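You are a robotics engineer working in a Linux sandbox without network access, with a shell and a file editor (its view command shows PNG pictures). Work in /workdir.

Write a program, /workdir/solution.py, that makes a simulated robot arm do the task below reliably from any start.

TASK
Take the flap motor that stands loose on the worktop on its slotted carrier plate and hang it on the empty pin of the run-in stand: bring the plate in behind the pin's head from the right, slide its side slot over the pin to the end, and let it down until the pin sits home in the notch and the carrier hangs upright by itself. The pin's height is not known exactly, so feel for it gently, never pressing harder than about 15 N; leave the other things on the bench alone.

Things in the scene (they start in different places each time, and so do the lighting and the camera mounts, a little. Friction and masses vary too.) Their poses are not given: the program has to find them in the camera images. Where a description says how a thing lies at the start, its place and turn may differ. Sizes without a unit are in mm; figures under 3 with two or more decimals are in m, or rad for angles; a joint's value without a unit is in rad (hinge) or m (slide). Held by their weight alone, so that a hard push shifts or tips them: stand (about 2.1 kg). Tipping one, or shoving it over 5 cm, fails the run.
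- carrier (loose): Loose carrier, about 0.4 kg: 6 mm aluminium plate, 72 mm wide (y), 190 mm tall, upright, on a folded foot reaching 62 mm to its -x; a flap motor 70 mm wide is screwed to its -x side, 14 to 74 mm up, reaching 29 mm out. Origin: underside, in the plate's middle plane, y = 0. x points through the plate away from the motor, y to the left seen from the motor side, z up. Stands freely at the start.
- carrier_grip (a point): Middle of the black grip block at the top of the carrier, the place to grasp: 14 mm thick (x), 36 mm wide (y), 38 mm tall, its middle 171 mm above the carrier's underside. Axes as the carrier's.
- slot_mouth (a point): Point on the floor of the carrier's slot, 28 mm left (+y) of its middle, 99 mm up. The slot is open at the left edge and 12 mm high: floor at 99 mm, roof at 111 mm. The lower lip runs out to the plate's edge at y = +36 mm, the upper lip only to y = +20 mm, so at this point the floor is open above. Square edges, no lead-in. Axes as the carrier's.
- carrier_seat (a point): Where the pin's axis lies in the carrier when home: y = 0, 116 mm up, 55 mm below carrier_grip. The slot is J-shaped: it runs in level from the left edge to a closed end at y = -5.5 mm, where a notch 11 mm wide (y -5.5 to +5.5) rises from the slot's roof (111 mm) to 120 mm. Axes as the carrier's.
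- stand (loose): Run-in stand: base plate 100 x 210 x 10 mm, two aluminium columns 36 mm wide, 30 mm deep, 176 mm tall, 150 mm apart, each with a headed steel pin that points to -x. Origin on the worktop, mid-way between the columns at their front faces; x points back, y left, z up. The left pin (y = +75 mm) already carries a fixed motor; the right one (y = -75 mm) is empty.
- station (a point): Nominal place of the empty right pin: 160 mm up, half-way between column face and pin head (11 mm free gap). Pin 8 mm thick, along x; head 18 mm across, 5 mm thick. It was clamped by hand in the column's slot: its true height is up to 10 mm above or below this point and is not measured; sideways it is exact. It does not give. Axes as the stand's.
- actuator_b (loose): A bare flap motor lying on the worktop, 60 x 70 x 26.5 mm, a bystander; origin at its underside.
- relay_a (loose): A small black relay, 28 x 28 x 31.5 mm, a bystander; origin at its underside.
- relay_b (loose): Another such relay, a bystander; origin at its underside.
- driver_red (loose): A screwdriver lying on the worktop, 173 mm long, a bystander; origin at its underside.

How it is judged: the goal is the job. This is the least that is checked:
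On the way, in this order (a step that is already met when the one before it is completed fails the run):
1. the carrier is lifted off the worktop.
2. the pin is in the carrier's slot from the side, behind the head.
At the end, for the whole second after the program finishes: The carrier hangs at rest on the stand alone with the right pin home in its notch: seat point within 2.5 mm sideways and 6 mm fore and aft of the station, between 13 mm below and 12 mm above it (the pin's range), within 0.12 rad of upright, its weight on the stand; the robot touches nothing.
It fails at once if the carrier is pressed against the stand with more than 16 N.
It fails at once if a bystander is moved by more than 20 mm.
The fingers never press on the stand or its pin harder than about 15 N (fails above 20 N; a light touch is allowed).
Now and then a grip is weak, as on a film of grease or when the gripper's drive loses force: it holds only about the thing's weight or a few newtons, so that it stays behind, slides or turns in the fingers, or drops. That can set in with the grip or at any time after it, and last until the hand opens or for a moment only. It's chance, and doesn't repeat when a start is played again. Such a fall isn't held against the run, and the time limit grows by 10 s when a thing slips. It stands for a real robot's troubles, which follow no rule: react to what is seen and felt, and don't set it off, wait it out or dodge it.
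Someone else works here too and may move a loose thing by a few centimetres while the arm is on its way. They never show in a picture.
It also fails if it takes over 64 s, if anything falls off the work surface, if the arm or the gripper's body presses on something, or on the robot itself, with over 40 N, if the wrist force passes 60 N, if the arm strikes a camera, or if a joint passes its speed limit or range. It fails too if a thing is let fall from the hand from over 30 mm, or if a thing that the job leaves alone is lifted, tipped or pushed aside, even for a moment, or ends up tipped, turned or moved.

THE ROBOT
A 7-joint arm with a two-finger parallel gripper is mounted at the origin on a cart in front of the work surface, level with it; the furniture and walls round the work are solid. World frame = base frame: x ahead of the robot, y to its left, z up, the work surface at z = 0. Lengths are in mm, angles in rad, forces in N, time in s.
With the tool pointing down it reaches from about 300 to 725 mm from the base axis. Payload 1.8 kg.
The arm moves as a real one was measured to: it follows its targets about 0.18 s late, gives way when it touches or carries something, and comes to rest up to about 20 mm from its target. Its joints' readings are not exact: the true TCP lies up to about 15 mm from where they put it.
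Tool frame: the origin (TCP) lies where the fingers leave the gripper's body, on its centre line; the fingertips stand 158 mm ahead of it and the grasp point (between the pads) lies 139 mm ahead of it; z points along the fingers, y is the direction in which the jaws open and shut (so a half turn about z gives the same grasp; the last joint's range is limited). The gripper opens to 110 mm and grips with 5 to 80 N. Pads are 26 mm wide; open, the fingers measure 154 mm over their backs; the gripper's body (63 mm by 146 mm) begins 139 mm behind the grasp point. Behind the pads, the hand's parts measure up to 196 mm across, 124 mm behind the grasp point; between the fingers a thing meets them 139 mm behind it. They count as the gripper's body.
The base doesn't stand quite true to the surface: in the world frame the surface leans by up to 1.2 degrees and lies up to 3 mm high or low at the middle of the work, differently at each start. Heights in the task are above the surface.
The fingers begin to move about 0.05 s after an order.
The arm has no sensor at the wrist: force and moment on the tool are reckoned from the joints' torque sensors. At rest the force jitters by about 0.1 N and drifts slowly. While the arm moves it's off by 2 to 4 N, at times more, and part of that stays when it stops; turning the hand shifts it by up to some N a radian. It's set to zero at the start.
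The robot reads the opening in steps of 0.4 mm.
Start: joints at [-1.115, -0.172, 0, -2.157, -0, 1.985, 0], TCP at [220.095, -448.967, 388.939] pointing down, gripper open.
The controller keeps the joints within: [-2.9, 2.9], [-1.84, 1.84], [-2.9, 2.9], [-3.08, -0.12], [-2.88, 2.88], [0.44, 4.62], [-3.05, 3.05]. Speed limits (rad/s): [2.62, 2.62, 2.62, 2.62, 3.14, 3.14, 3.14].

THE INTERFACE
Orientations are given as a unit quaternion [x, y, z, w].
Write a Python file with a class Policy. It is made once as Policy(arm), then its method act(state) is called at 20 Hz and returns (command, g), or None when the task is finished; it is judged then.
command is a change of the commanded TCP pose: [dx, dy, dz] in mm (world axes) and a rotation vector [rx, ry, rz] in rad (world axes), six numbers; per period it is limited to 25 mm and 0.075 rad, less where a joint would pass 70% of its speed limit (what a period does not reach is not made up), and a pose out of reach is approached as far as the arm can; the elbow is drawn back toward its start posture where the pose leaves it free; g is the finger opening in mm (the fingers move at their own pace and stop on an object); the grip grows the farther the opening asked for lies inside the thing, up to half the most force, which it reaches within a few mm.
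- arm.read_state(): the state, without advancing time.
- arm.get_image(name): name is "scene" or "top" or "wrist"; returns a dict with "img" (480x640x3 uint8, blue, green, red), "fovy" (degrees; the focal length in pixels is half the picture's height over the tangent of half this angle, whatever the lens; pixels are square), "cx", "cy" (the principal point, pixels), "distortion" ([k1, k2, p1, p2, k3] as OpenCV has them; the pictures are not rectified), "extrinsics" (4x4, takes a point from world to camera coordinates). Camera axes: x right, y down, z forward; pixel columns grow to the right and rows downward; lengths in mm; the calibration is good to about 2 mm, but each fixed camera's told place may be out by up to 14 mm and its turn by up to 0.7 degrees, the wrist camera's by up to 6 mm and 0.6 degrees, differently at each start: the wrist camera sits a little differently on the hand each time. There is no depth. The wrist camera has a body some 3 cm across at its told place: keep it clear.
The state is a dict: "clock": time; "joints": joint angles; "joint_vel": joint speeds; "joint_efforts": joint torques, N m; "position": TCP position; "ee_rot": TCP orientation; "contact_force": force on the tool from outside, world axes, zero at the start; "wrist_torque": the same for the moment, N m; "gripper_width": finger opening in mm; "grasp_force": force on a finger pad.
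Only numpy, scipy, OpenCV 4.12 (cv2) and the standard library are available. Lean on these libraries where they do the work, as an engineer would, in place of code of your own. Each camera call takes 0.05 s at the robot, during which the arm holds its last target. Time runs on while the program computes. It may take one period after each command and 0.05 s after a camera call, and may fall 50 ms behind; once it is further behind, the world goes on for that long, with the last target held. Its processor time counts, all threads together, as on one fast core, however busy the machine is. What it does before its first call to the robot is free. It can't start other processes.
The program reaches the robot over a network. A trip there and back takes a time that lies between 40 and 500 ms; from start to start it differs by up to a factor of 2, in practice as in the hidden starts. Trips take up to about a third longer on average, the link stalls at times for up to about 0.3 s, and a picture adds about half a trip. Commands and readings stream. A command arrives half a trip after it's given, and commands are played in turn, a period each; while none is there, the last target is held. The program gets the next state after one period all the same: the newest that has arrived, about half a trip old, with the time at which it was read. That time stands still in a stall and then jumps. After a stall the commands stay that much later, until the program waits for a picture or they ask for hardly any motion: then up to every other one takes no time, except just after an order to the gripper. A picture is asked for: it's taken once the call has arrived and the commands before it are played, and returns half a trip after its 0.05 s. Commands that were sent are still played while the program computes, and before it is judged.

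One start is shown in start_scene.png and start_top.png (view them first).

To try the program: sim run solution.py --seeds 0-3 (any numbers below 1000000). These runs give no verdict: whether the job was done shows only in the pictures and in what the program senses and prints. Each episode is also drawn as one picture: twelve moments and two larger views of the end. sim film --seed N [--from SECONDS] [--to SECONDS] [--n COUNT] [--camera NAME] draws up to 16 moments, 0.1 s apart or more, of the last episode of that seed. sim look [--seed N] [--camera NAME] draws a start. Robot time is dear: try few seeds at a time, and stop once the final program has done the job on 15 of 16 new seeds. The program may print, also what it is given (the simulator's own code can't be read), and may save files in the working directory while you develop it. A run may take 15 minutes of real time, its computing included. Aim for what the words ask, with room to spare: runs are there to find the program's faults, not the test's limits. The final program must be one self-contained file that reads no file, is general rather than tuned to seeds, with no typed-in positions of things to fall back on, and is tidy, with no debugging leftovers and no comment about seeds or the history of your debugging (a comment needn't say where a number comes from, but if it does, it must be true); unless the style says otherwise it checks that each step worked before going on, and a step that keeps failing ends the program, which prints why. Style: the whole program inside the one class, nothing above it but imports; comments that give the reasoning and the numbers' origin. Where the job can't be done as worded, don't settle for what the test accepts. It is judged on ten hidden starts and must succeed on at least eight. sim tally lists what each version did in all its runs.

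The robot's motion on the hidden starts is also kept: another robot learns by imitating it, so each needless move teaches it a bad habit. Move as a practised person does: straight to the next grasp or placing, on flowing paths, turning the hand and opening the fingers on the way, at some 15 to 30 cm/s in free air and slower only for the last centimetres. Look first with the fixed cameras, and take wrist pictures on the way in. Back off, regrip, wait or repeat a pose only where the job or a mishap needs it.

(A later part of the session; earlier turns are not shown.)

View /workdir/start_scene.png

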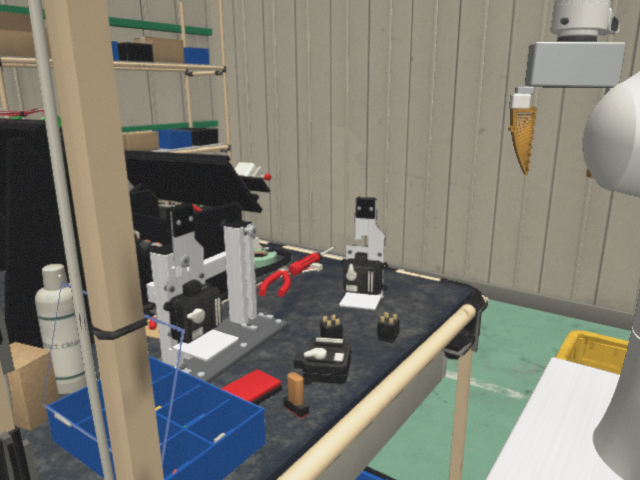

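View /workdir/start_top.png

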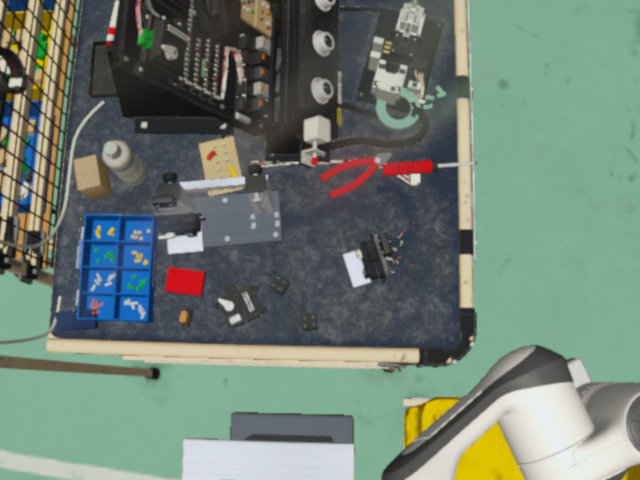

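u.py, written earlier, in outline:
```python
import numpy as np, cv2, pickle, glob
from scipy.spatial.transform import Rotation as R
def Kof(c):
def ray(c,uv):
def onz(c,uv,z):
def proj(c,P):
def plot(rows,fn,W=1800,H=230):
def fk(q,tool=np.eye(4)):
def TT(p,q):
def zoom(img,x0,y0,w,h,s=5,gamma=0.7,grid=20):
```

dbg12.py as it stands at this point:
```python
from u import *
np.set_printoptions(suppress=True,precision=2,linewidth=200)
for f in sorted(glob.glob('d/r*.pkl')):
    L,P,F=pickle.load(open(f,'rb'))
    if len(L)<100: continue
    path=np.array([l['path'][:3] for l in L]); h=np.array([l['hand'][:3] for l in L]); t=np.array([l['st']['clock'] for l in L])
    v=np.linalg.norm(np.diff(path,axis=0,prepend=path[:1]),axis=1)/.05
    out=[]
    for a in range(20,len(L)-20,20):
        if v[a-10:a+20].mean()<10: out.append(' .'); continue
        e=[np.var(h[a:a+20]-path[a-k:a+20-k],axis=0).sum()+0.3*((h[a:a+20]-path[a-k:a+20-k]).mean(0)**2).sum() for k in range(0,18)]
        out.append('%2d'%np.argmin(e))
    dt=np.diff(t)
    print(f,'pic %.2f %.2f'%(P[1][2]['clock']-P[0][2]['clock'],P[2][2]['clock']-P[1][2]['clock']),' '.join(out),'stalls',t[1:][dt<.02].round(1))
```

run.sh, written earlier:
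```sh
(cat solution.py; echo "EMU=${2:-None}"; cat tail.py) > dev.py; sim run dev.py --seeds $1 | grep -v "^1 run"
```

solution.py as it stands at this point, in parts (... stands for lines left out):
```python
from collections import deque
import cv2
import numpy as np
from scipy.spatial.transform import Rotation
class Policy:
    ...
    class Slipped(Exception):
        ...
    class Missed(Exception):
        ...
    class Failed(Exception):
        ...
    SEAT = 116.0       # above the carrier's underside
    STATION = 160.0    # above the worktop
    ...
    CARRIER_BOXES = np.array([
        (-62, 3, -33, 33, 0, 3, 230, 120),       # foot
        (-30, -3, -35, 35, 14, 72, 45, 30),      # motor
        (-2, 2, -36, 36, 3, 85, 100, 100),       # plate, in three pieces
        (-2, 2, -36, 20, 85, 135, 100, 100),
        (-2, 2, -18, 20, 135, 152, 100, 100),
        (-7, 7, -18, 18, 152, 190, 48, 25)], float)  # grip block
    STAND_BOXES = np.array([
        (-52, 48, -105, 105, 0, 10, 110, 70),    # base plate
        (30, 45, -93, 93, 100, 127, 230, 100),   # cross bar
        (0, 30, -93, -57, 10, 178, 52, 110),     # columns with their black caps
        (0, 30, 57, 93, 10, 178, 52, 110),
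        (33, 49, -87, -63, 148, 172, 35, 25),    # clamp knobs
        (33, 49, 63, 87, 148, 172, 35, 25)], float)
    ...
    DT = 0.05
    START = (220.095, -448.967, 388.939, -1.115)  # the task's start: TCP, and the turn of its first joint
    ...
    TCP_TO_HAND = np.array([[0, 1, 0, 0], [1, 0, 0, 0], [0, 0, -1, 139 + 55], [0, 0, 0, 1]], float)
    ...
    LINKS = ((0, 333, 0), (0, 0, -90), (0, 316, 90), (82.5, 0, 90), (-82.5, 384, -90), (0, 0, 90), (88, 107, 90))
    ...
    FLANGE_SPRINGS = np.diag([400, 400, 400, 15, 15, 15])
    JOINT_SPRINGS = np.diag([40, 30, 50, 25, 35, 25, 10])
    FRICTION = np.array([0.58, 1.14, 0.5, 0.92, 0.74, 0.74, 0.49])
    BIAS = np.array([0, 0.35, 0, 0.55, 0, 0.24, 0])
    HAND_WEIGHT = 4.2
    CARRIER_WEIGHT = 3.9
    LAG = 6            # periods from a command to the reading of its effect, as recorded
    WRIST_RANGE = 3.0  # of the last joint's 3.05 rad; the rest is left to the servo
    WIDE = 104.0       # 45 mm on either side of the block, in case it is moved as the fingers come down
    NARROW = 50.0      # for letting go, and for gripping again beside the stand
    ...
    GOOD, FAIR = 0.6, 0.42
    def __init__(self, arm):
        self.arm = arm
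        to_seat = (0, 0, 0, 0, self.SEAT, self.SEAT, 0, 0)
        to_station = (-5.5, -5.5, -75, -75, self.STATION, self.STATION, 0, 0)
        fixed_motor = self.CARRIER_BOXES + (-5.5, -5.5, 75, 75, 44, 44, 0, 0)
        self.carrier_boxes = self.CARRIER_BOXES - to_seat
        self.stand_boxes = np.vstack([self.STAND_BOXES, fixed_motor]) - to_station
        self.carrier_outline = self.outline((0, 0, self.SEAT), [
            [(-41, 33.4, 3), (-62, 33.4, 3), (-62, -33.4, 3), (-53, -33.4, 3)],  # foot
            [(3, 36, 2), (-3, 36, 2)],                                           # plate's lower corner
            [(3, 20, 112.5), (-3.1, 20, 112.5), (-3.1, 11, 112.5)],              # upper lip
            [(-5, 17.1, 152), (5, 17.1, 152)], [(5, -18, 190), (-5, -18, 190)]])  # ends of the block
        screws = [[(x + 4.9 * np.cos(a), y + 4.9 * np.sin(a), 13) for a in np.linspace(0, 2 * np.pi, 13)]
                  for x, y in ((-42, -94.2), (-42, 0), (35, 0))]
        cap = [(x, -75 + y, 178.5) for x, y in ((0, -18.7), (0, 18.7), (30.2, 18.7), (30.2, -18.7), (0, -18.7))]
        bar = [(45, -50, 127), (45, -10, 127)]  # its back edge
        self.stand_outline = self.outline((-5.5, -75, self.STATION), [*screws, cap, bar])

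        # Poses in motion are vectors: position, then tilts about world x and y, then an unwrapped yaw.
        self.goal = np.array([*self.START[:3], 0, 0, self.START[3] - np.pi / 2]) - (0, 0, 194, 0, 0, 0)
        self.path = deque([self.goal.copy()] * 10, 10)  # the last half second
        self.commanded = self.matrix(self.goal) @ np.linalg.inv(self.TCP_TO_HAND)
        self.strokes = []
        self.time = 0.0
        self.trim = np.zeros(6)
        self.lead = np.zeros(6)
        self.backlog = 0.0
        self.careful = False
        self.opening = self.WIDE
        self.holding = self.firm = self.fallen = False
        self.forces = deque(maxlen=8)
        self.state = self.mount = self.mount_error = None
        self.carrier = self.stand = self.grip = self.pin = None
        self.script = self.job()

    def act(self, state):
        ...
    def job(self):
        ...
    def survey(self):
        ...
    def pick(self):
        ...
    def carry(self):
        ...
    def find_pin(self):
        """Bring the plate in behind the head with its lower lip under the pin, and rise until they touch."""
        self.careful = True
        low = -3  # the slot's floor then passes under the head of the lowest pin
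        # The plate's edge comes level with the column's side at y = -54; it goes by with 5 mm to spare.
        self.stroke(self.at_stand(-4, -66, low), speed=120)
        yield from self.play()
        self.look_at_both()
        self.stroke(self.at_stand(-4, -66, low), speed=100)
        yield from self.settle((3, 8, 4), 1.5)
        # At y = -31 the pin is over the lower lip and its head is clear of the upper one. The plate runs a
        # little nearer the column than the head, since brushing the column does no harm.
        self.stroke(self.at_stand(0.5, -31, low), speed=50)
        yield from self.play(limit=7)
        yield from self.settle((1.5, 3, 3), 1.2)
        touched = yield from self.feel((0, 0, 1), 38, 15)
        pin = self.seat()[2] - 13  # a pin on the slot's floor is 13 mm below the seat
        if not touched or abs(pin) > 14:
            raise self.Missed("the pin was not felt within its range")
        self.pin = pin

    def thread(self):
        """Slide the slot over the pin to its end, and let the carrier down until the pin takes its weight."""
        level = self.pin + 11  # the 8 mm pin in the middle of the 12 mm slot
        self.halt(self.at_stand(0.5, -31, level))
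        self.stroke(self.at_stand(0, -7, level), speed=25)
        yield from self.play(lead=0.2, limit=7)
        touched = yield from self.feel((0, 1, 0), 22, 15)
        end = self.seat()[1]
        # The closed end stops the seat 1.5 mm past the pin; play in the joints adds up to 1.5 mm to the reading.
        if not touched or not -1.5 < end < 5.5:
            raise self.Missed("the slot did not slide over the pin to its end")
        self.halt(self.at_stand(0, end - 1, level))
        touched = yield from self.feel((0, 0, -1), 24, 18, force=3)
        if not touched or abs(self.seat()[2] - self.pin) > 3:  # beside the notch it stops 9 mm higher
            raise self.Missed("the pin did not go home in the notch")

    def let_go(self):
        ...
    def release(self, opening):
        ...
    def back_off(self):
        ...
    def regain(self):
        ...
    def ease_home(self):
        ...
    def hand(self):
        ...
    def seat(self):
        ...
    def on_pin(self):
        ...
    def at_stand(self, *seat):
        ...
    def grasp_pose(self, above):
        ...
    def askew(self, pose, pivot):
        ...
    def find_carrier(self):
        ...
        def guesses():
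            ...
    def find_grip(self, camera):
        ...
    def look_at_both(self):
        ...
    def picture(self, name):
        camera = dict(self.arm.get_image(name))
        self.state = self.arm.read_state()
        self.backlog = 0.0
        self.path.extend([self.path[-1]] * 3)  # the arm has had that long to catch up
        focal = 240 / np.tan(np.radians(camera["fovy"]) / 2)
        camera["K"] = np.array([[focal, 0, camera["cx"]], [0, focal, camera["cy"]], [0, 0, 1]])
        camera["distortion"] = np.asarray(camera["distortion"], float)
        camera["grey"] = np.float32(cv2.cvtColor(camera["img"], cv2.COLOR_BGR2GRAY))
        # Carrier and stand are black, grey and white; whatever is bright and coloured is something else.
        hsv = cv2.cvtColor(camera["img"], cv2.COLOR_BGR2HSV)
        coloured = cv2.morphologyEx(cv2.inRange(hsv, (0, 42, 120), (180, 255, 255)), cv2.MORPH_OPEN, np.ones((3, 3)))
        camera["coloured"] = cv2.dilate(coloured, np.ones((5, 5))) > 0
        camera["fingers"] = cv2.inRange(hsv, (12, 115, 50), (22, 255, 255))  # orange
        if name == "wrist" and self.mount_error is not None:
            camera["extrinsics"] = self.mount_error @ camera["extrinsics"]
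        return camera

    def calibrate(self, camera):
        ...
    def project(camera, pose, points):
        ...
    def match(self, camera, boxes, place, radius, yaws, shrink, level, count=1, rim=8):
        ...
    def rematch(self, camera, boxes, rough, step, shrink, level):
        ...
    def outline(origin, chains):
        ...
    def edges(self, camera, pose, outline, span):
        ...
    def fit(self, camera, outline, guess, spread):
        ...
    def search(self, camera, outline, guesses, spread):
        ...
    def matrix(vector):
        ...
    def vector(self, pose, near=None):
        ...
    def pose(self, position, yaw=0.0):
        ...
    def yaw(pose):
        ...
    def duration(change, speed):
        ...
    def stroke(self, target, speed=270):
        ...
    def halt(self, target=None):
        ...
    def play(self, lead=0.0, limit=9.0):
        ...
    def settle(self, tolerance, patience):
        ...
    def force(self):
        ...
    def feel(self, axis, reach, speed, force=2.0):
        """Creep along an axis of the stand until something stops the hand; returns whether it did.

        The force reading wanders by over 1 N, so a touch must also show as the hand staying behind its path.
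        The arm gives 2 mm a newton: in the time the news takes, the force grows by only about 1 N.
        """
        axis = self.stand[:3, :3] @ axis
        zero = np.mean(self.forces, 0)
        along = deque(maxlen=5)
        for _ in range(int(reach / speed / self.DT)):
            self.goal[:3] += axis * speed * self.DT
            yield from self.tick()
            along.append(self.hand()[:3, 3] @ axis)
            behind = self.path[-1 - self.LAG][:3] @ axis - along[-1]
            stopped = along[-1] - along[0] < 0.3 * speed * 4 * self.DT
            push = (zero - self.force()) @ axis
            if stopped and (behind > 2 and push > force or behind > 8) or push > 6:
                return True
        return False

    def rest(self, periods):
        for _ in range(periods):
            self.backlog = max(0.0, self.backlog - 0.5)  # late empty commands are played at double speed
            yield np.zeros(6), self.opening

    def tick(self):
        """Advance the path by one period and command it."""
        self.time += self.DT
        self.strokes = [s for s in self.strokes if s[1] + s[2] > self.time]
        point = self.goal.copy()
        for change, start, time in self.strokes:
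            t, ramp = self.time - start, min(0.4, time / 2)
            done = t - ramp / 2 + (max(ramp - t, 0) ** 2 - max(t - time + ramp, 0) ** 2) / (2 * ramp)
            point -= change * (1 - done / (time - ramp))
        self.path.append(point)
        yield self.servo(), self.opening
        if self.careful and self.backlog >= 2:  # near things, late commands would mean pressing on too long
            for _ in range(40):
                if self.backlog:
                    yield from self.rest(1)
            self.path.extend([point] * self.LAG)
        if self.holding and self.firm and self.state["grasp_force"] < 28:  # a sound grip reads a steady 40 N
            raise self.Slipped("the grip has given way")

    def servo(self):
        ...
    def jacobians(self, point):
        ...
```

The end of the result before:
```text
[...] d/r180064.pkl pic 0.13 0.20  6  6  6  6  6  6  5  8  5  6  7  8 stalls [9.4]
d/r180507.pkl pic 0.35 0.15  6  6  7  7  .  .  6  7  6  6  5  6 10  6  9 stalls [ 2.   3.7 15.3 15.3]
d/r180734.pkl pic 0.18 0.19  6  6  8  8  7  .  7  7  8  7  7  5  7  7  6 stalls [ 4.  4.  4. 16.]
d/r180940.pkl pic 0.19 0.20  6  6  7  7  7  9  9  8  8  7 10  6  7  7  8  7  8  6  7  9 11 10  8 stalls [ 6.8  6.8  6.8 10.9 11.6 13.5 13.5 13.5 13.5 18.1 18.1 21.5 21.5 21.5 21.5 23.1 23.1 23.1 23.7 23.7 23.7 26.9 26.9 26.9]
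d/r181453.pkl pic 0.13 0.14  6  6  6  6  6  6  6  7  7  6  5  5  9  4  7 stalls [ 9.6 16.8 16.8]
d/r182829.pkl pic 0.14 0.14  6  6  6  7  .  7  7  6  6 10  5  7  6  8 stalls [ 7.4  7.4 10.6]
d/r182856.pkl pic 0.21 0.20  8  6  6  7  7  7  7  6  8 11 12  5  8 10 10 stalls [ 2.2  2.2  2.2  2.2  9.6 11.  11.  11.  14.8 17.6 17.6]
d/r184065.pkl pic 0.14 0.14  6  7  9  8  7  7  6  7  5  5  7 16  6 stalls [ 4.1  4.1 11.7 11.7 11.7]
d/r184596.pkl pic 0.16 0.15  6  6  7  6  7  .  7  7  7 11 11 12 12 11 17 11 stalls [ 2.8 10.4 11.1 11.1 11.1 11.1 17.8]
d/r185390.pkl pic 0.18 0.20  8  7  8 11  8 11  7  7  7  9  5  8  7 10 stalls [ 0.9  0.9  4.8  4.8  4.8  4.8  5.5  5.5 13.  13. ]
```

```bash
cd /workdir && python3 - <<'E'
from u import *
np.set_printoptions(suppress=True,precision=2,linewidth=200)
L,P,F=pickle.load(open('d/r184596.pkl','rb'))
print([round(p[2]['clock'],2) for p in P])
for a,b in zip(L,L[1:]):
    if 10.2<b['st']['clock']<13.3: print('%.3f'%b['st']['clock'], (b['cmd'][:3,3]-a['cmd'][:3,3]), b['path'][:3], b['hand'][:3])
E
```

```text
[0.12, 0.28, 0.42, 3.05, 4.47, 5.48, 9.99, 11.0, 18.95, 20.12]
10.250 [ 4.7   0.74 -1.59] [527.22 -54.14 172.16] [516.   -53.88 175.56]
10.300 [ 5.13  0.71 -1.76] [531.8  -53.83 170.53] [516.15 -53.89 175.7 ]
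10.350 [ 5.65  0.73 -1.96] [537.08 -53.48 168.65] [516.62 -53.94 175.97]
10.400 [ 5.4   0.69 -1.89] [542.23 -53.13 166.81] [517.61 -53.99 176.24]
10.433 [ 4.62  0.64 -1.63] [546.67 -52.83 165.23] [518.57 -53.96 176.34]
10.433 [ 3.88  0.64 -1.37] [550.4  -52.58 163.9 ] [518.57 -53.96 176.34]
10.542 [ 3.1   0.37 -1.12] [553.43 -52.38 162.82] [523.47 -53.37 175.83]
10.600 [ 2.36  0.19 -0.88] [555.76 -52.22 162.  ] [527.31 -52.73 174.86]
10.650 [ 1.62 -0.01 -0.64] [557.38 -52.11 161.42] [531.07 -52.08 173.61]
10.700 [ 0.87 -0.34 -0.39] [558.3  -52.05 161.09] [534.91 -51.44 172.01]
10.750 [ 0.13 -0.82 -0.15] [558.52 -52.03 161.01] [538.9  -50.85 170.19]
10.800 [-1.4  -1.24  0.58] [558.52 -52.05 161.03] [555.29 -49.75 161.53]
11.050 [-1.01 -0.13  0.54] [558.55 -51.92 161.08] [556.92 -49.99 160.52]
11.100 [-1.24  0.97  1.01] [558.61 -51.51 161.16] [558.06 -50.22 159.89]
11.125 [-1.24  1.36  1.21] [558.71 -50.81 161.27] [558.47 -50.31 159.71]
11.125 [-0.53  1.48  0.72] [558.86 -49.8  161.39] [558.47 -50.31 159.71]
11.125 [0. 0. 0.] [558.86 -49.8  161.39] [558.47 -50.31 159.71]
11.125 [0. 0. 0.] [558.86 -49.8  161.39] [558.47 -50.31 159.71]
11.125 [0. 0. 0.] [558.86 -49.8  161.39] [558.47 -50.31 159.71]
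11.392 [0. 0. 0.] [558.86 -49.8  161.39] [560.35 -51.42 160.77]
11.450 [0. 0. 0.] [558.86 -49.8  161.39] [560.51 -51.57 160.93]
11.500 [0. 0. 0.] [558.86 -49.8  161.39] [560.58 -51.61 161.  ]
11.550 [0. 0. 0.] [558.86 -49.8  161.39] [560.61 -51.59 161.02]
11.600 [0. 0. 0.] [558.86 -49.8  161.39] [560.65 -51.41 161.05]
11.650 [-3.2   1.9   0.06] [559.04 -48.46 161.46] [560.75 -50.98 161.11]
11.700 [-1.86  2.03 -0.07] [559.25 -46.79 161.49] [560.9 -50.3 161.2]
11.750 [-0.89  2.22 -0.18] [559.5  -44.79 161.49] [561.07 -49.55 161.31]
11.792 [-0.27  2.46 -0.23] [559.79 -42.46 161.45] [561.18 -48.98 161.38]
11.850 [-0.02  2.56 -0.18] [560.1  -39.98 161.42] [561.3  -48.36 161.45]
11.892 [ 0.09  2.54 -0.14] [560.4  -37.5  161.38] [561.35 -48.06 161.48]
11.950 [ 0.07  2.52 -0.06] [560.71 -35.02 161.35] [561.38 -47.84 161.5 ]
11.992 [ 0.11  2.51 -0.03] [561.02 -32.54 161.31] [561.38 -47.79 161.5 ]
12.050 [ 0.19  2.5  -0.04] [561.32 -30.06 161.28] [561.37 -47.82 161.5 ]
12.100 [ 0.32  2.49 -0.07] [561.63 -27.58 161.24] [561.31 -47.84 161.49]
12.150 [ 0.47  2.38 -0.11] [561.92 -25.22 161.21] [561.22 -47.63 161.46]
12.192 [ 0.45  2.1  -0.1 ] [562.18 -23.17 161.18] [561.23 -47.11 161.46]
12.250 [ 0.48  1.81 -0.12] [562.39 -21.42 161.15] [561.36 -45.7  161.49]
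12.300 [ 0.55  1.49 -0.18] [562.57 -19.99 161.13] [561.53 -43.88 161.57]
12.350 [ 0.65  1.16 -0.27] [562.71 -18.87 161.12] [561.74 -41.62 161.69]
12.400 [ 0.73  0.82 -0.34] [562.81 -18.06 161.11] [561.96 -39.07 161.81]
12.450 [ 0.73  0.5  -0.38] [562.87 -17.56 161.1 ] [562.17 -36.41 161.93]
12.500 [ 0.62  0.19 -0.34] [562.89 -17.37 161.1 ] [562.36 -33.73 162.01]
12.550 [ 0.59 -0.   -0.26] [562.89 -17.37 161.1 ] [562.52 -31.15 162.03]
12.592 [ 0.74 -0.03 -0.17] [562.89 -17.37 161.1 ] [562.63 -29.07 162.03]
12.650 [ 0.76 -0.04 -0.09] [562.89 -17.37 161.1 ] [562.76 -26.34 162.03]
12.700 [ 0.66 -0.03 -0.05] [562.89 -17.37 161.1 ] [562.86 -24.19 162.03]
12.750 [ 0.53 -0.03 -0.03] [562.89 -17.37 161.1 ] [562.94 -22.24 162.02]
12.800 [ 0.37 -0.06 -0.04] [562.89 -17.37 161.1 ] [563.01 -20.54 162.03]
12.850 [-1.11 -0.02  2.41] [562.9  -17.36 161.85] [563.06 -19.12 162.03]
12.900 [-0.67 -0.36  1.8 ] [562.9  -17.35 162.6 ] [563.09 -18.02 162.02]
12.950 [-0.41 -0.64  1.39] [562.91 -17.34 163.35] [563.12 -17.26 162.02]
12.992 [-0.24 -0.6   1.14] [562.91 -17.33 164.1 ] [563.13 -16.9  162.03]
13.050 [-0.14 -0.46  0.98] [562.92 -17.32 164.85] [563.13 -16.74 162.02]
13.100 [-0.07 -0.29  0.89] [562.92 -17.31 165.6 ] [563.13 -16.74 162.02]
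13.150 [-0.23 -0.17  1.  ] [562.93 -17.3  166.35] [563.13 -16.74 162.02]
13.192 [-0.26 -0.1   1.01] [562.93 -17.29 167.1 ] [563.13 -16.74 162.02]
13.250 [-0.23 -0.06  0.98] [562.94 -17.28 167.84] [563.13 -16.74 162.02]
```

```bash
cd /workdir && cat > dbg13.py <<'E'
from u import *
np.set_printoptions(suppress=True,precision=1,linewidth=200)
for f in sorted(glob.glob('d/r*.pkl')):
    L,P,F=pickle.load(open(f,'rb'))
    if len(L)<100: continue
    g=lambda k:np.array([l[k] for l in L]); path=g('path')[:,:3]; h=g('hand')[:,:3]; old=g('old')[:,:3]; seat=g('seat'); Fo=np.array([l['st']['contact_force'] for l in L])
    d=np.diff(path,axis=0,prepend=path[:1]); n=np.linalg.norm(d,axis=1); o=''
    for name,sel,sp,force,k in (('up',(abs(n-.75)<.01)&(d[:,2]>.7),15,2,2),('side',(abs(n-.75)<.01)&(d[:,1]>.6),15,2,1),('down',(abs(n-.9)<.01)&(d[:,2]<-.8),18,3,2)):
        idx=np.nonzero(sel&g('hold'))[0]
        if len(idx)<6: continue
        runs=[r for r in np.split(idx,np.nonzero(np.diff(idx)>14)[0]+1) if len(r)>5]
        if not runs: continue
        idx=runs[0]; ax=d[idx[3]]/n[idx[3]]; z=Fo[idx[0]-7:idx[0]+1].mean(0); r=[]
        for th in (.3,.5,.6):
            hit=None
            for j,i in enumerate(idx):
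                al=h[idx[max(0,j-4):j+1]+1]@ax; be=old[i]@ax-al[-1]; push=(z-Fo[i:i+2].mean(0))@ax
                if al[-1]-al[0]<th*sp*.2 and (be>2 and push>force or be>8) or push>6: hit=i+1;break
            r.append('%5.1f/%d'%(seat[hit,k],idx[-1]+1-hit) if hit else '   none')
        o+=' | %s '%name+' '.join(r)
    print(f[3:9],o)
E
python3 dbg13.py
```

```text
171950  | up  24.9/0  24.9/0  24.9/0 | side    none   2.7/3   2.7/3 | down  11.5/0  11.7/7  11.7/7
172033  | up  11.5/0  11.5/0  11.5/1 | side   2.5/1   2.5/1   2.5/1 | down  -1.4/0  -1.3/1  -1.3/1
173244 
173647  | up   9.0/0   9.0/0   9.0/0 | side   2.9/0   2.9/0   2.9/0 | down  -4.1/0  -4.1/0  -4.1/0
175154  | up  25.1/0  25.1/0  25.1/0 | side   2.2/0   2.2/0   2.2/0 | down  11.9/0  11.9/0  11.9/1
175753  | up    none    none    none
175852  | up   6.2/0   6.2/0   6.2/0
175919  | up  15.4/0  15.4/0  15.4/0 | side   2.4/0   2.4/0   2.4/0 | down   2.3/0   2.3/0   2.3/0
175973  | up  11.8/0  11.8/0  11.8/0 | side    none    none    none | down    none    none    none
176463  | up  10.8/0  10.8/0  10.8/0 | side   2.7/0   2.7/0   2.7/0 | down  -2.5/0  -2.5/0  -2.5/0
176502  | up  19.0/0  18.9/1  18.9/1
177005  | up  19.9/0  19.9/1  19.9/1 | side   2.0/0   2.0/0   2.0/0 | down   6.6/0   6.6/0   6.6/0
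177025  | up   9.1/0   9.1/0   9.1/0 | side   2.2/0   2.2/0   2.2/0 | down  -3.9/1  -3.9/3  -3.9/3
177332  | up   5.3/0   5.3/0   5.3/0 | side   1.9/1   1.9/1   1.9/1 | down    none    none    none
179385  | up  11.9/0  11.9/0  11.9/0 | side   2.7/2   2.7/2   2.7/2 | down    none    none    none
180064  | up    none    none    none | side   2.1/0   2.1/0   2.1/0 | down  -0.5/0  -0.5/1  -0.5/1
180507  | up  16.5/0  16.5/0  16.5/0 | side   1.2/0   1.1/1   1.1/1 | down   3.2/0   3.2/0   3.2/0
180734  | up  13.2/0  13.2/0  13.2/0 | side    none    none    none | down   0.1/0   0.1/0   0.1/0
180940  | up    none  21.6/2  21.5/3 | side    none    none    none | down   8.1/0   8.1/1   8.1/1
181453  | up  17.0/0  17.0/0  17.0/0 | side   2.4/1   2.4/1   2.4/1 | down   3.6/0   3.6/0   3.6/0
182829  | up  12.8/0  12.8/0  12.8/0 | side   2.2/0   2.1/1   2.1/1 | down  -0.5/0  -0.5/0  -0.5/0
182856  | up  22.8/0  22.7/1  22.7/1 | side    none    none    none | down   9.8/0   9.8/0   9.7/1
184065  | up  20.3/0  20.3/0  20.3/0 | side    none    none    none
184596  | up  12.9/0  12.9/0  12.9/0 | side    none    none    none | down    none    none    none
185390  | up  18.7/0  18.7/0  18.7/0 | side   2.6/1   2.6/1   2.6/1 | down   5.6/0   5.6/0   5.6/1
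```

```bash
cd /workdir && python3 - <<'E'
s=open('solution.py').read()
def rep(a,b):
    global s
    assert s.count(a)==1,a
    s=s.replace(a,b)
rep('''            for _ in range(40):
                if self.backlog:
                    yield from self.rest(1)
            self.path.extend([point] * self.LAG)
''','''            self.picture("wrist")  # waiting for a picture plays them out
            self.path.extend([point] * 2)
''')
rep('''        for _ in range(periods):
            self.backlog = max(0.0, self.backlog - 0.5)  # late empty commands are played at double speed
            yield''','''        for _ in range(periods):
            yield''')
s=s.replace("self.backlog = 0.0","self.backlog = 0")
rep("self.feel((0, 0, 1), 38, 15)","self.feel((0, 0, 1), 43, 15)")
rep("self.feel((0, 1, 0), 22, 15)","self.feel((0, 1, 0), 28, 15)")
rep("self.feel((0, 0, -1), 24, 18, force=3)","self.feel((0, 0, -1), 29, 18, force=3)")
rep('''            stopped = along[-1] - along[0] < 0.3 * speed * 4 * self.DT
''','''            stopped = along[-1] - along[0] < 0.6 * speed * 4 * self.DT  # the joints' play lets it creep on
''')
open('solution.py','w').write(s)
E
grep -n -B3 -A8 'backlog >= 2' solution.py; sh run.sh 102,105,106; python3 dbg12.py | grep -E "184065|184596|171950"
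```

```text
732-            point -= change * (1 - done / (time - ramp))
733-        self.path.append(point)
734-        yield self.servo(), self.opening
735:        if self.careful and self.backlog >= 2:  # near things, late commands would mean pressing on too long
736-            self.picture("wrist")  # waiting for a picture plays them out
737-            self.path.extend([point] * 2)
738-        if self.holding and self.firm and self.state["grasp_force"] < 28:  # a sound grip reads a steady 40 N
739-            raise self.Slipped("the grip has given way")
740-
741-    def servo(self):
742-        """The command that keeps the hand on its path.
743-
seed 102: ran (17.16 s, 0.33 s of it while the program computed)
  peaks (forces smoothed over 0.04 s; joint_speed as a share of its limit): {'wrist_N': 8.2, 'joint_speed': 0.37}; upsets: ['carrier was moved 26 mm at 1.7 s']
  printed:
    tag 184065
     0.39 survey stand [522.6 -75.2 160. ] 0.06 carrier [ 448.5 -321.9  116. ] -1.66
     2.32 mount [ 0.1 -1.8  5.4]
     2.32 carrier 0.94 [ 0. 94.] 2 moved [-41.4 -15.4  -1. ] 0.02 in hand [ 22.3 -44.7 -72.8  -0.8  -0.9   2.8] cpu 0.05
     3.77 carrier 0.94 [94.] 1 moved [ 0.5  2.5 -2.4] 0.00 in hand [-0.7  0.4 -3.7  0.3  0.1 -0. ] cpu 0.01
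     6.69 both [  5.   0.   0.  13.  91. 100.] stand moved [  5.3 -15.9  -2.2  -0.2  -0.5  -3.6] grip [ 0.1  0.8 -4.5  0.3  0.   0.4] seat [-54.  -65.2  13.2]
     7.68 both [100. 100.] stand moved [-0.1  0.3 -0.5 -0.1  0.2 -0.1] grip [ 0.1  0.7 -4.8  0.4  0.   0.4] seat [ -7.  -65.1  -3.8]
    10.84 feel (0, 0, 1) True from [  0.9 -32.4  -1.7] to [ -0.4 -30.   19.7] dF [ 0.5  0.7 -3.5]
    13.54 feel (0, 1, 0) True from [-0.3 -9.2 17.8] to [-0.3  2.7 17.8] dF [-1.  -2.1 -0.1]
    14.60 feel (0, 0, -1) True from [-0.3  2.7 17.8] to [1.1 1.  6.5] dF [0.5 2.2 3.4]
    The carrier hangs on the pin.
    15.83 end [ 0.5  1.2  7.2 -0.7 -2.3 -0.1] [ 72. 100.]
seed 105: ran (20.58 s, 0.4 s of it while the program computed)
  peaks (forces smoothed over 0.04 s; joint_speed as a share of its limit): {'wrist_N': 8.2, 'joint_speed': 0.47}; upsets: ['carrier was moved 29 mm at 3.9 s']
  printed:
    tag 184596
     0.42 survey stand [570.1  41.8 160. ] 0.00 carrier [ 474.5 -111.4  116. ] 2.12
     3.05 mount [ 5.7  0.9 -0.5]
     3.05 carrier 0.71 [ 3. 71.] 2 moved [-11.4 -28.4   4.6] 0.05 in hand [-19.   24.7 -67.7   0.7   2.3   4.6] cpu 0.06
     4.73 carrier 0.82 [ 3. 82.] 2 moved [23.2 22.  -2.3] 0.00 in hand [  5.7 -33.5  -3.8   0.2   0.4   0.1] cpu 0.06
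     5.95 carrier 0.82 [82.] 1 moved [-0.3 -0.6  1.8] -0.00 in hand [ 0.3 -0.3 -1.  -0.4  0.1  0.5] cpu 0.01
    10.43 both [ 0.  2. 87. 88.] stand moved [ -2.1 -12.6  -4.6  -1.2   0.7   0.7] grip [ 0.2 -0.6 -2.1 -0.2  0.5  1.1] seat [-45.3 -66.6  11.2]
    11.82 both [85. 94.] stand moved [-0.1 -0.4  1.  -0.2  0.  -0.1] grip [ 0.2 -0.7 -2.4 -0.1  0.6  1.1] seat [ -2.4 -64.6  -4.8]
    14.52 feel (0, 0, 1) True from [ -0.6 -33.4  -2. ] to [  0.2 -31.2  12.4] dF [-1.   1.6 -2.3]
    16.76 feel (0, 1, 0) True from [  0.4 -11.2   9.8] to [ 0.4  1.8 10.5] dF [ 0.7 -2.   1. ]
    17.84 feel (0, 0, -1) True from [ 0.4  1.8 10.5] to [-0.2  0.5 -0.8] dF [-2.  3.  3.]
    The carrier hangs on the pin.
    19.25 end [-0.5  0.7  0.2 -0.5 -3.1  0.3] [65. 88.]
seed 106: ran (20.4 s, 0.28 s of it while the program computed)
  peaks (forces smoothed over 0.04 s; joint_speed as a share of its limit): {'wrist_N': 7.74, 'joint_speed': 0.54}
  printed:
    tag 171950
     0.41 survey stand [549.1  -4.8 160. ] -0.03 carrier [ 526.2 -120.6  116. ] 1.72
     3.20 mount [ 1.1  1.5 -2.4]
     3.20 carrier 0.76 [76.] 1 moved [-1.2 -3.6  0. ] 0.07 in hand [ -6.5   5.8 -71.4  -1.7   1.8   5.5] cpu 0.02
     4.85 carrier 0.88 [88.] 1 moved [ 0.6  2.9 -0.8] 0.00 in hand [ 2.7 -2.8 -1.8 -0.6  0.3  0.2] cpu 0.01
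     9.65 both [11.  8. 12.  2. 88. 86.] stand moved [ 9.  -0.6 -1.7  0.1 -0.8  1.1] grip [ 0.  -2.3 -0.9 -0.7  1.1  0.2] seat [-58.4 -77.7  17.2]
    10.71 both [83. 79.] stand moved [-0.1  0.4 -0.5 -0.   0.1  0.1] grip [-0.  -2.4 -1.5 -0.6  1.2  0.1] seat [ -7.1 -66.6  -4. ]
    14.48 feel (0, 0, 1) True from [  0.3 -33.   -1.9] to [ -0.2 -31.1  25.5] dF [-1.8  0.3 -3.4]
    16.74 feel (0, 1, 0) True from [  0.2 -11.9  23.3] to [ 0.2  1.7 23.3] dF [ 1.  -3.1  1.6]
    17.83 feel (0, 0, -1) True from [ 0.2  1.7 23.3] to [ 0.3 -0.1 12.3] dF [-1.1  2.6  3.2]
    The carrier hangs on the pin.
    19.07 end [ 0.5  0.4 12.1  0.3 -2.1 -0.1] [61. 88.]
seed 102 drawn, picture: /workdir/pics/film_91_102.png
seed 105 drawn, picture: /workdir/pics/film_91_105.png
seed 106 drawn, picture: /workdir/pics/film_91_106.png
3 run
d/r171950.pkl pic 0.14 0.14  9  8  7  7  .  .  7  7  6  5  6  6  5  5  7 stalls [ 0.8  0.8  0.8  1.1  1.1  3.4  3.4 12.2 12.2 17.7]
d/r184065.pkl pic 0.14 0.14  6  7  8  7  7  7  6  7  5  4  7  3 stalls [ 4.1  4.1 11.7 11.7 14.3]
d/r184596.pkl pic 0.16 0.15  6  6  7  6  7  .  .  7  7  6  6  6  5  5  7 stalls [ 2.8 11.1 11.1 17.8]
```

```bash
cd /workdir && python3 - <<'E'
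s=open('solution.py').read()
a="        if not touched or abs(pin) > 14:\n"
b="        if not touched or not -14 < pin < 17:  # its 10 mm either way, the camera's error and the joints' play\n"
assert a in s
open('solution.py','w').write(s.replace(a,b))
E
awk 'length>120' solution.py; md5sum solution.py; sim run solution.py --seeds 108-111
```

```text
c96afeaaff70609aeafc4c193e0bf581  solution.py
seed 108: ran (17.67 s, 0.33 s of it while the program computed)
  peaks (forces smoothed over 0.04 s; joint_speed as a share of its limit): {'wrist_N': 7.7, 'joint_speed': 0.39}; upsets: ['carrier was moved 27 mm at 1.8 s']
  printed:
    The carrier hangs on the pin.
seed 109: ran (18.0 s, 0.37 s of it while the program computed)
  peaks (forces smoothed over 0.04 s; joint_speed as a share of its limit): {'wrist_N': 8.02, 'joint_speed': 0.43}
  printed:
    The carrier hangs on the pin.
seed 110: ran (17.73 s, 0.34 s of it while the program computed)
  peaks (forces smoothed over 0.04 s; joint_speed as a share of its limit): {'wrist_N': 8.01, 'joint_speed': 0.35}
  printed:
    The carrier hangs on the pin.
seed 111: ran (18.32 s, 0.35 s of it while the program computed)
  peaks (forces smoothed over 0.04 s; joint_speed as a share of its limit): {'wrist_N': 8.09, 'joint_speed': 0.44}
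  printed:
    The carrier hangs on the pin.
seed 108 drawn, picture: /workdir/pics/film_95_108.png
seed 109 drawn, picture: /workdir/pics/film_95_109.png
seed 110 drawn, picture: /workdir/pics/film_95_110.png
seed 111 drawn, picture: /workdir/pics/film_95_111.png
4 run
```

```bash
cd /workdir && sim run solution.py --seeds 112-115; cat > mont.py <<'E'
import cv2,numpy as np,sys,glob,os
o=[]
for s in sys.argv[1:]:
    f=max(glob.glob(f'pics/film_*_{s}.png'),key=os.path.getmtime); im=cv2.imread(f)
    a=cv2.resize(im[450:675,900:1200][10:190,70:250],(360,360),interpolation=cv2.INTER_CUBIC); b=im[675:1035,90:450].copy()
    cv2.putText(a,s,(5,25),0,.8,(0,255,255),2); o.append(np.vstack([a,b]))
cv2.imwrite('a.png',np.vstack([np.hstack(o[i:i+4]) for i in range(0,len(o),4)]))
E
python3 mont.py 108 109 110 111 112 113 114 115
```

View /workdir/a.png

```text
seed 112: ran (17.28 s, 0.35 s of it while the program computed)
  peaks (forces smoothed over 0.04 s; joint_speed as a share of its limit): {'wrist_N': 8.56, 'joint_speed': 0.3}
  printed:
    The carrier hangs on the pin.
seed 113: ran (16.77 s, 0.33 s of it while the program computed)
  peaks (forces smoothed over 0.04 s; joint_speed as a share of its limit): {'wrist_N': 7.21, 'joint_speed': 0.31}
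  printed:
    The carrier hangs on the pin.
seed 114: ran (18.43 s, 0.4 s of it while the program computed)
  peaks (forces smoothed over 0.04 s; joint_speed as a share of its limit): {'wrist_N': 7.58, 'joint_speed': 0.43}
  printed:
    The carrier hangs on the pin.
seed 115: ran (21.52 s, 0.36 s of it while the program computed)
  peaks (forces smoothed over 0.04 s; joint_speed as a share of its limit): {'wrist_N': 7.62, 'joint_speed': 0.58}
  printed:
    The carrier hangs on the pin.
seed 112 drawn, picture: /workdir/pics/film_99_112.png
seed 113 drawn, picture: /workdir/pics/film_99_113.png
seed 114 drawn, picture: /workdir/pics/film_99_114.png
seed 115 drawn, picture: /workdir/pics/film_99_115.png
4 run
```

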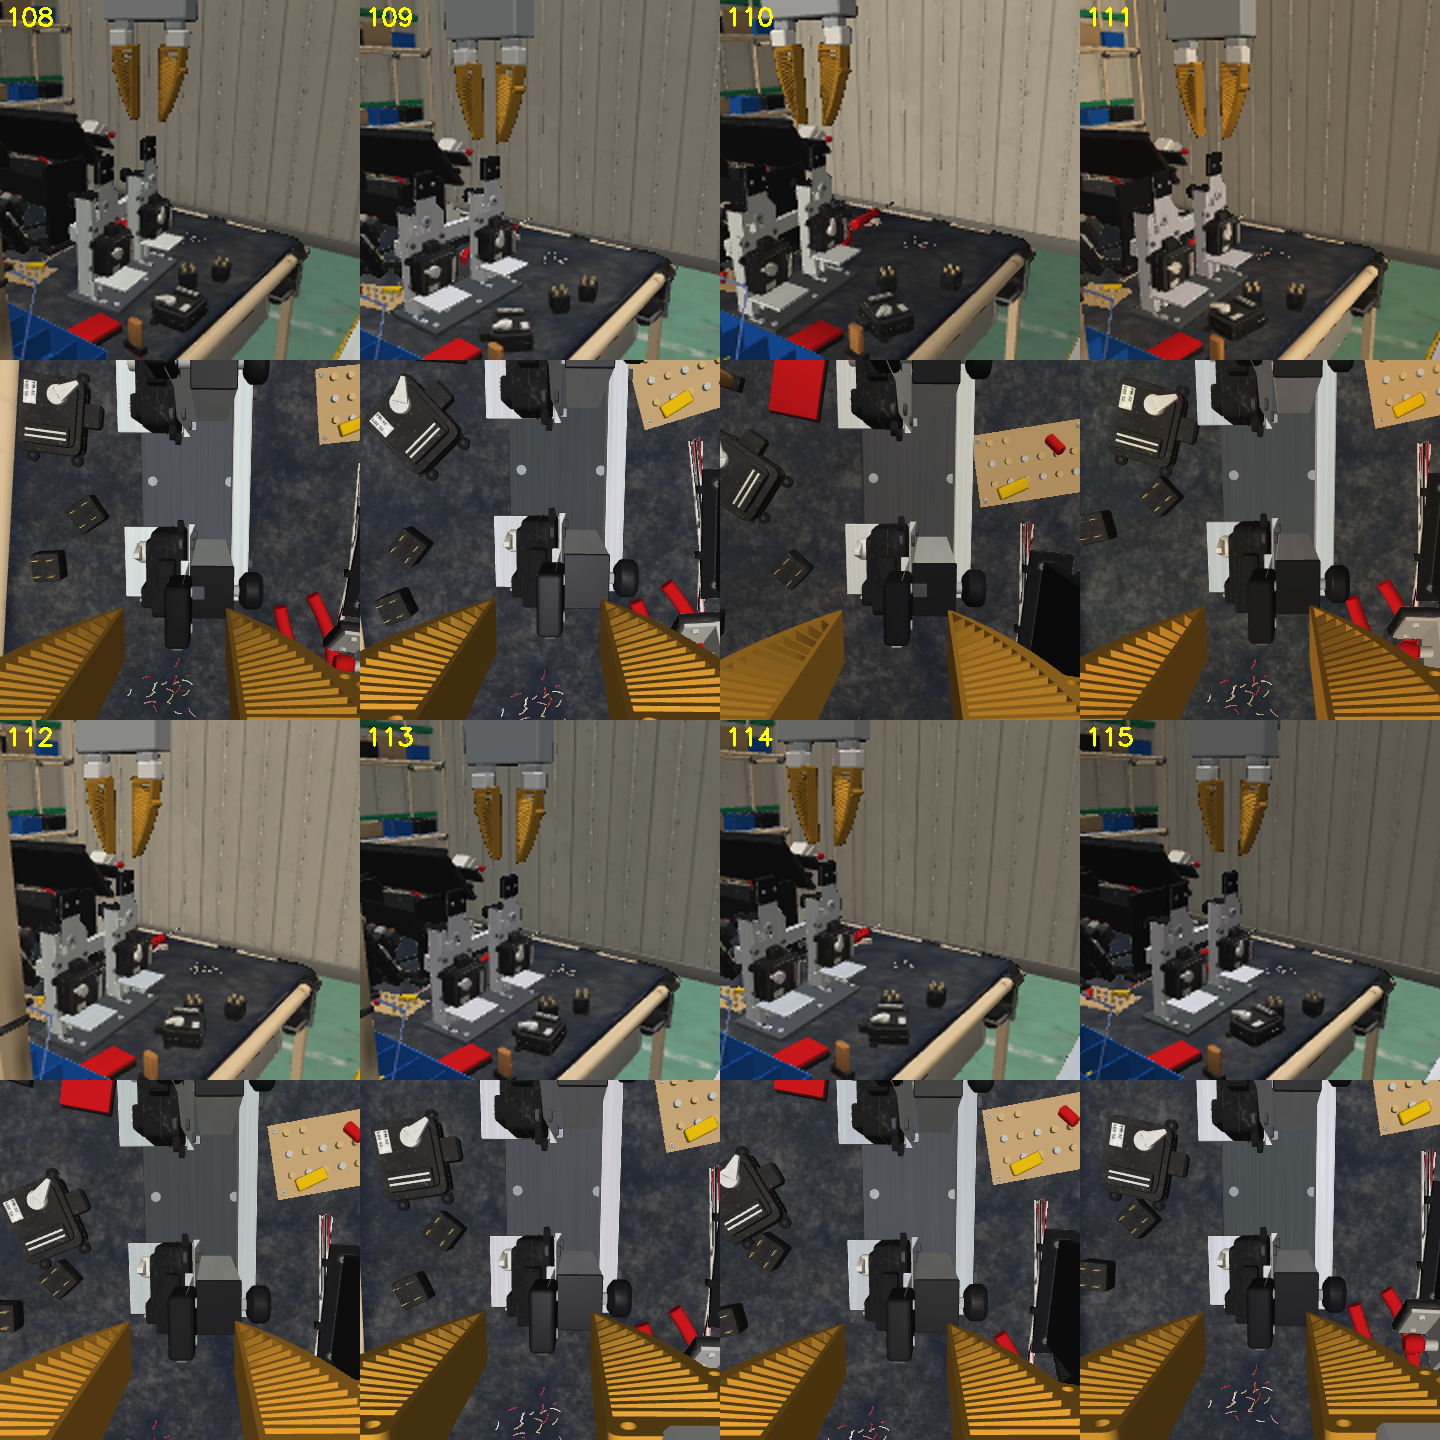

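```bash
cd /workdir && sim run solution.py --seeds 116-119
```

```text
seed 116: ran (17.32 s, 0.33 s of it while the program computed)
  peaks (forces smoothed over 0.04 s; joint_speed as a share of its limit): {'wrist_N': 7.06, 'joint_speed': 0.34}
  printed:
    The carrier hangs on the pin.
seed 117: ran (19.73 s, 0.39 s of it while the program computed)
  peaks (forces smoothed over 0.04 s; joint_speed as a share of its limit): {'wrist_N': 10.04, 'joint_speed': 0.57}; upsets: ['carrier was moved 29 mm at 2.0 s']
  printed:
    The carrier hangs on the pin.
seed 118: ran (19.76 s, 0.33 s of it while the program computed)
  peaks (forces smoothed over 0.04 s; joint_speed as a share of its limit): {'wrist_N': 8.35, 'joint_speed': 0.43}; upsets: ['carrier was moved 15 mm at 2.3 s']
  printed:
    The carrier hangs on the pin.
seed 119: ran (20.06 s, 0.36 s of it while the program computed)
  peaks (forces smoothed over 0.04 s; joint_speed as a share of its limit): {'wrist_N': 9.02, 'joint_speed': 0.43}; upsets: ['carrier was moved 27 mm at 3.7 s']
  printed:
    The carrier hangs on the pin.
seed 116 drawn, picture: /workdir/pics/film_103_116.png
seed 117 drawn, picture: /workdir/pics/film_103_117.png
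seed 118 drawn, picture: /workdir/pics/film_103_118.png
seed 119 drawn, picture: /workdir/pics/film_103_119.png
4 run
```

```bash
cd /workdir && sim run solution.py --seeds 120-123; python3 mont.py 116 117 118 119 120 121 122 123
```

View /workdir/a.png

```text
seed 120: ran (20.25 s, 0.29 s of it while the program computed)
  peaks (forces smoothed over 0.04 s; joint_speed as a share of its limit): {'wrist_N': 8.34, 'joint_speed': 0.58}
  printed:
    The carrier hangs on the pin.
seed 121: ran (20.07 s, 0.38 s of it while the program computed)
  peaks (forces smoothed over 0.04 s; joint_speed as a share of its limit): {'wrist_N': 8.17, 'joint_speed': 0.51}; upsets: ['carrier was moved 15 mm at 3.5 s']
  printed:
    The carrier hangs on the pin.
seed 122: ran (18.22 s, 0.38 s of it while the program computed)
  peaks (forces smoothed over 0.04 s; joint_speed as a share of its limit): {'wrist_N': 7.85, 'joint_speed': 0.33}; upsets: ['carrier was moved 25 mm at 4.4 s']
  printed:
    The carrier hangs on the pin.
seed 123: ran (18.58 s, 0.35 s of it while the program computed)
  peaks (forces smoothed over 0.04 s; joint_speed as a share of its limit): {'wrist_N': 7.41, 'joint_speed': 0.59}; upsets: ['carrier was moved 18 mm at 1.6 s']
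  printed:
    The carrier hangs on the pin.
seed 120 drawn, picture: /workdir/pics/film_107_120.png
seed 121 drawn, picture: /workdir/pics/film_107_121.png
seed 122 drawn, picture: /workdir/pics/film_107_122.png
seed 123 drawn, picture: /workdir/pics/film_107_123.png
4 run
```

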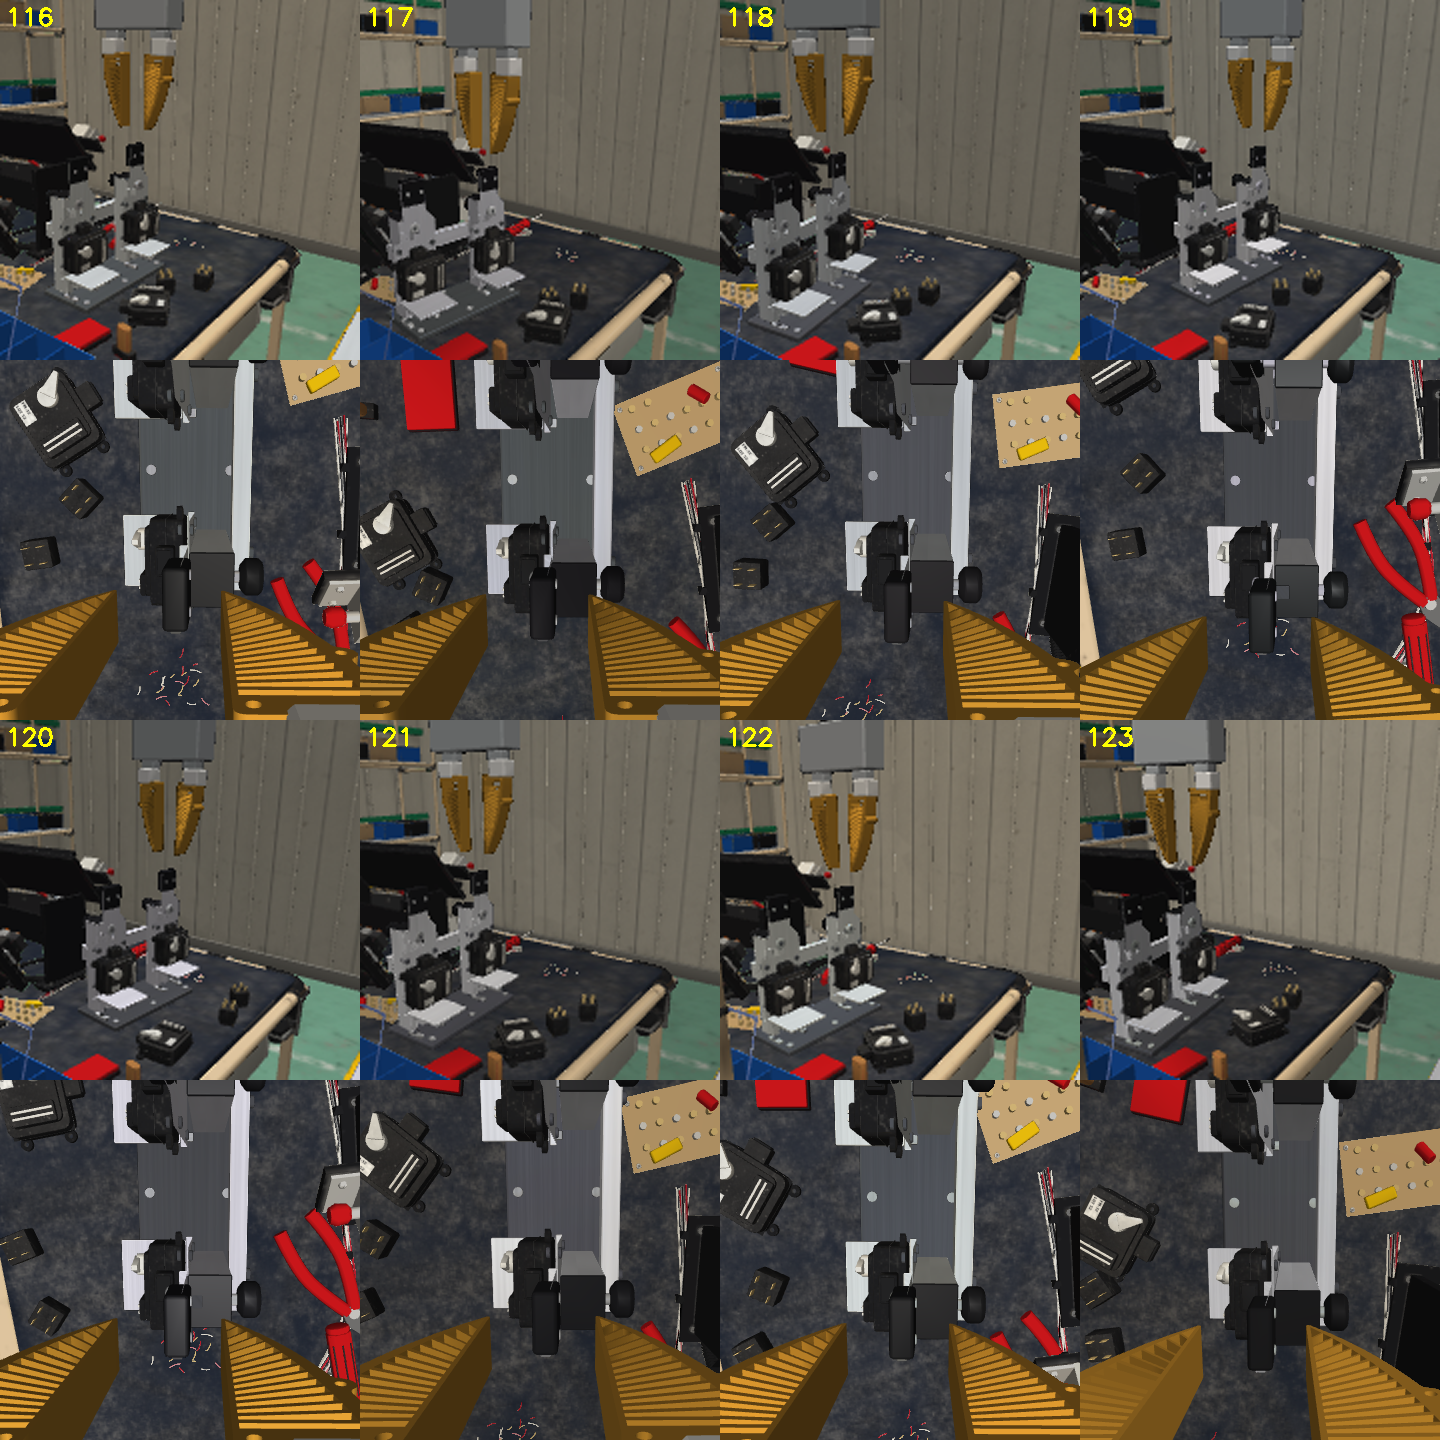

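```bash
cd /workdir && md5sum solution.py; sim tally | tail -40; grep -n -i -E "seed|debug|open\(|pickle|TODO" solution.py; wc -l solution.py; head -8 solution.py
```

```text
c96afeaaff70609aeafc4c193e0bf581  solution.py
versions 1-10: 68 runs
version 11, dev.py: 1 runs, on seeds 15; peak wrist force 13 N, highest fall 34 mm, largest shift of a thing to be left alone 2 mm
version 12, dev.py: 1 runs, on seeds 16; peak wrist force 20 N, highest fall 1 mm, largest shift of a thing to be left alone 0 mm
version 13, dev.py: 1 runs, on seeds 17; peak wrist force 10 N, highest fall 0 mm, largest shift of a thing to be left alone 0 mm
version 14, dev.py: 1 runs, on seeds 18; peak wrist force 21 N, highest fall 1 mm, largest shift of a thing to be left alone 0 mm
version 15, dev.py: 1 runs, on seeds 19; peak wrist force 8 N, highest fall 15 mm, largest shift of a thing to be left alone 0 mm
version 16, dev.py: 3 runs, on seeds 18,20-21; peak wrist force 10 N, highest fall 0 mm, largest shift of a thing to be left alone 0 mm
version 17, solution.py: 4 runs, on seeds 100-103; peak wrist force 9 N, highest fall 0 mm, largest shift of a thing to be left alone 0 mm
version 18, dev.py: 1 runs, on seeds 102; peak wrist force 0 N, highest fall 0 mm, largest shift of a thing to be left alone 0 mm
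version 19, dev.py: 3 runs, on seeds 102,105-106; peak wrist force 10 N, highest fall 0 mm, largest shift of a thing to be left alone 0 mm
version 20, solution.py: 4 runs, on seeds 104-107; peak wrist force 10 N, highest fall 0 mm, largest shift of a thing to be left alone 0 mm
version 21, dev.py: 3 runs, on seeds 102,105-106; peak wrist force 8 N, highest fall 0 mm, largest shift of a thing to be left alone 0 mm
version 22, solution.py as it stands: 16 runs, on seeds 108-123; peak wrist force 10 N, highest fall 0 mm, largest shift of a thing to be left alone 0 mm
787 solution.py
from collections import deque

import cv2
import numpy as np
from scipy.spatial.transform import Rotation


class Policy:
```

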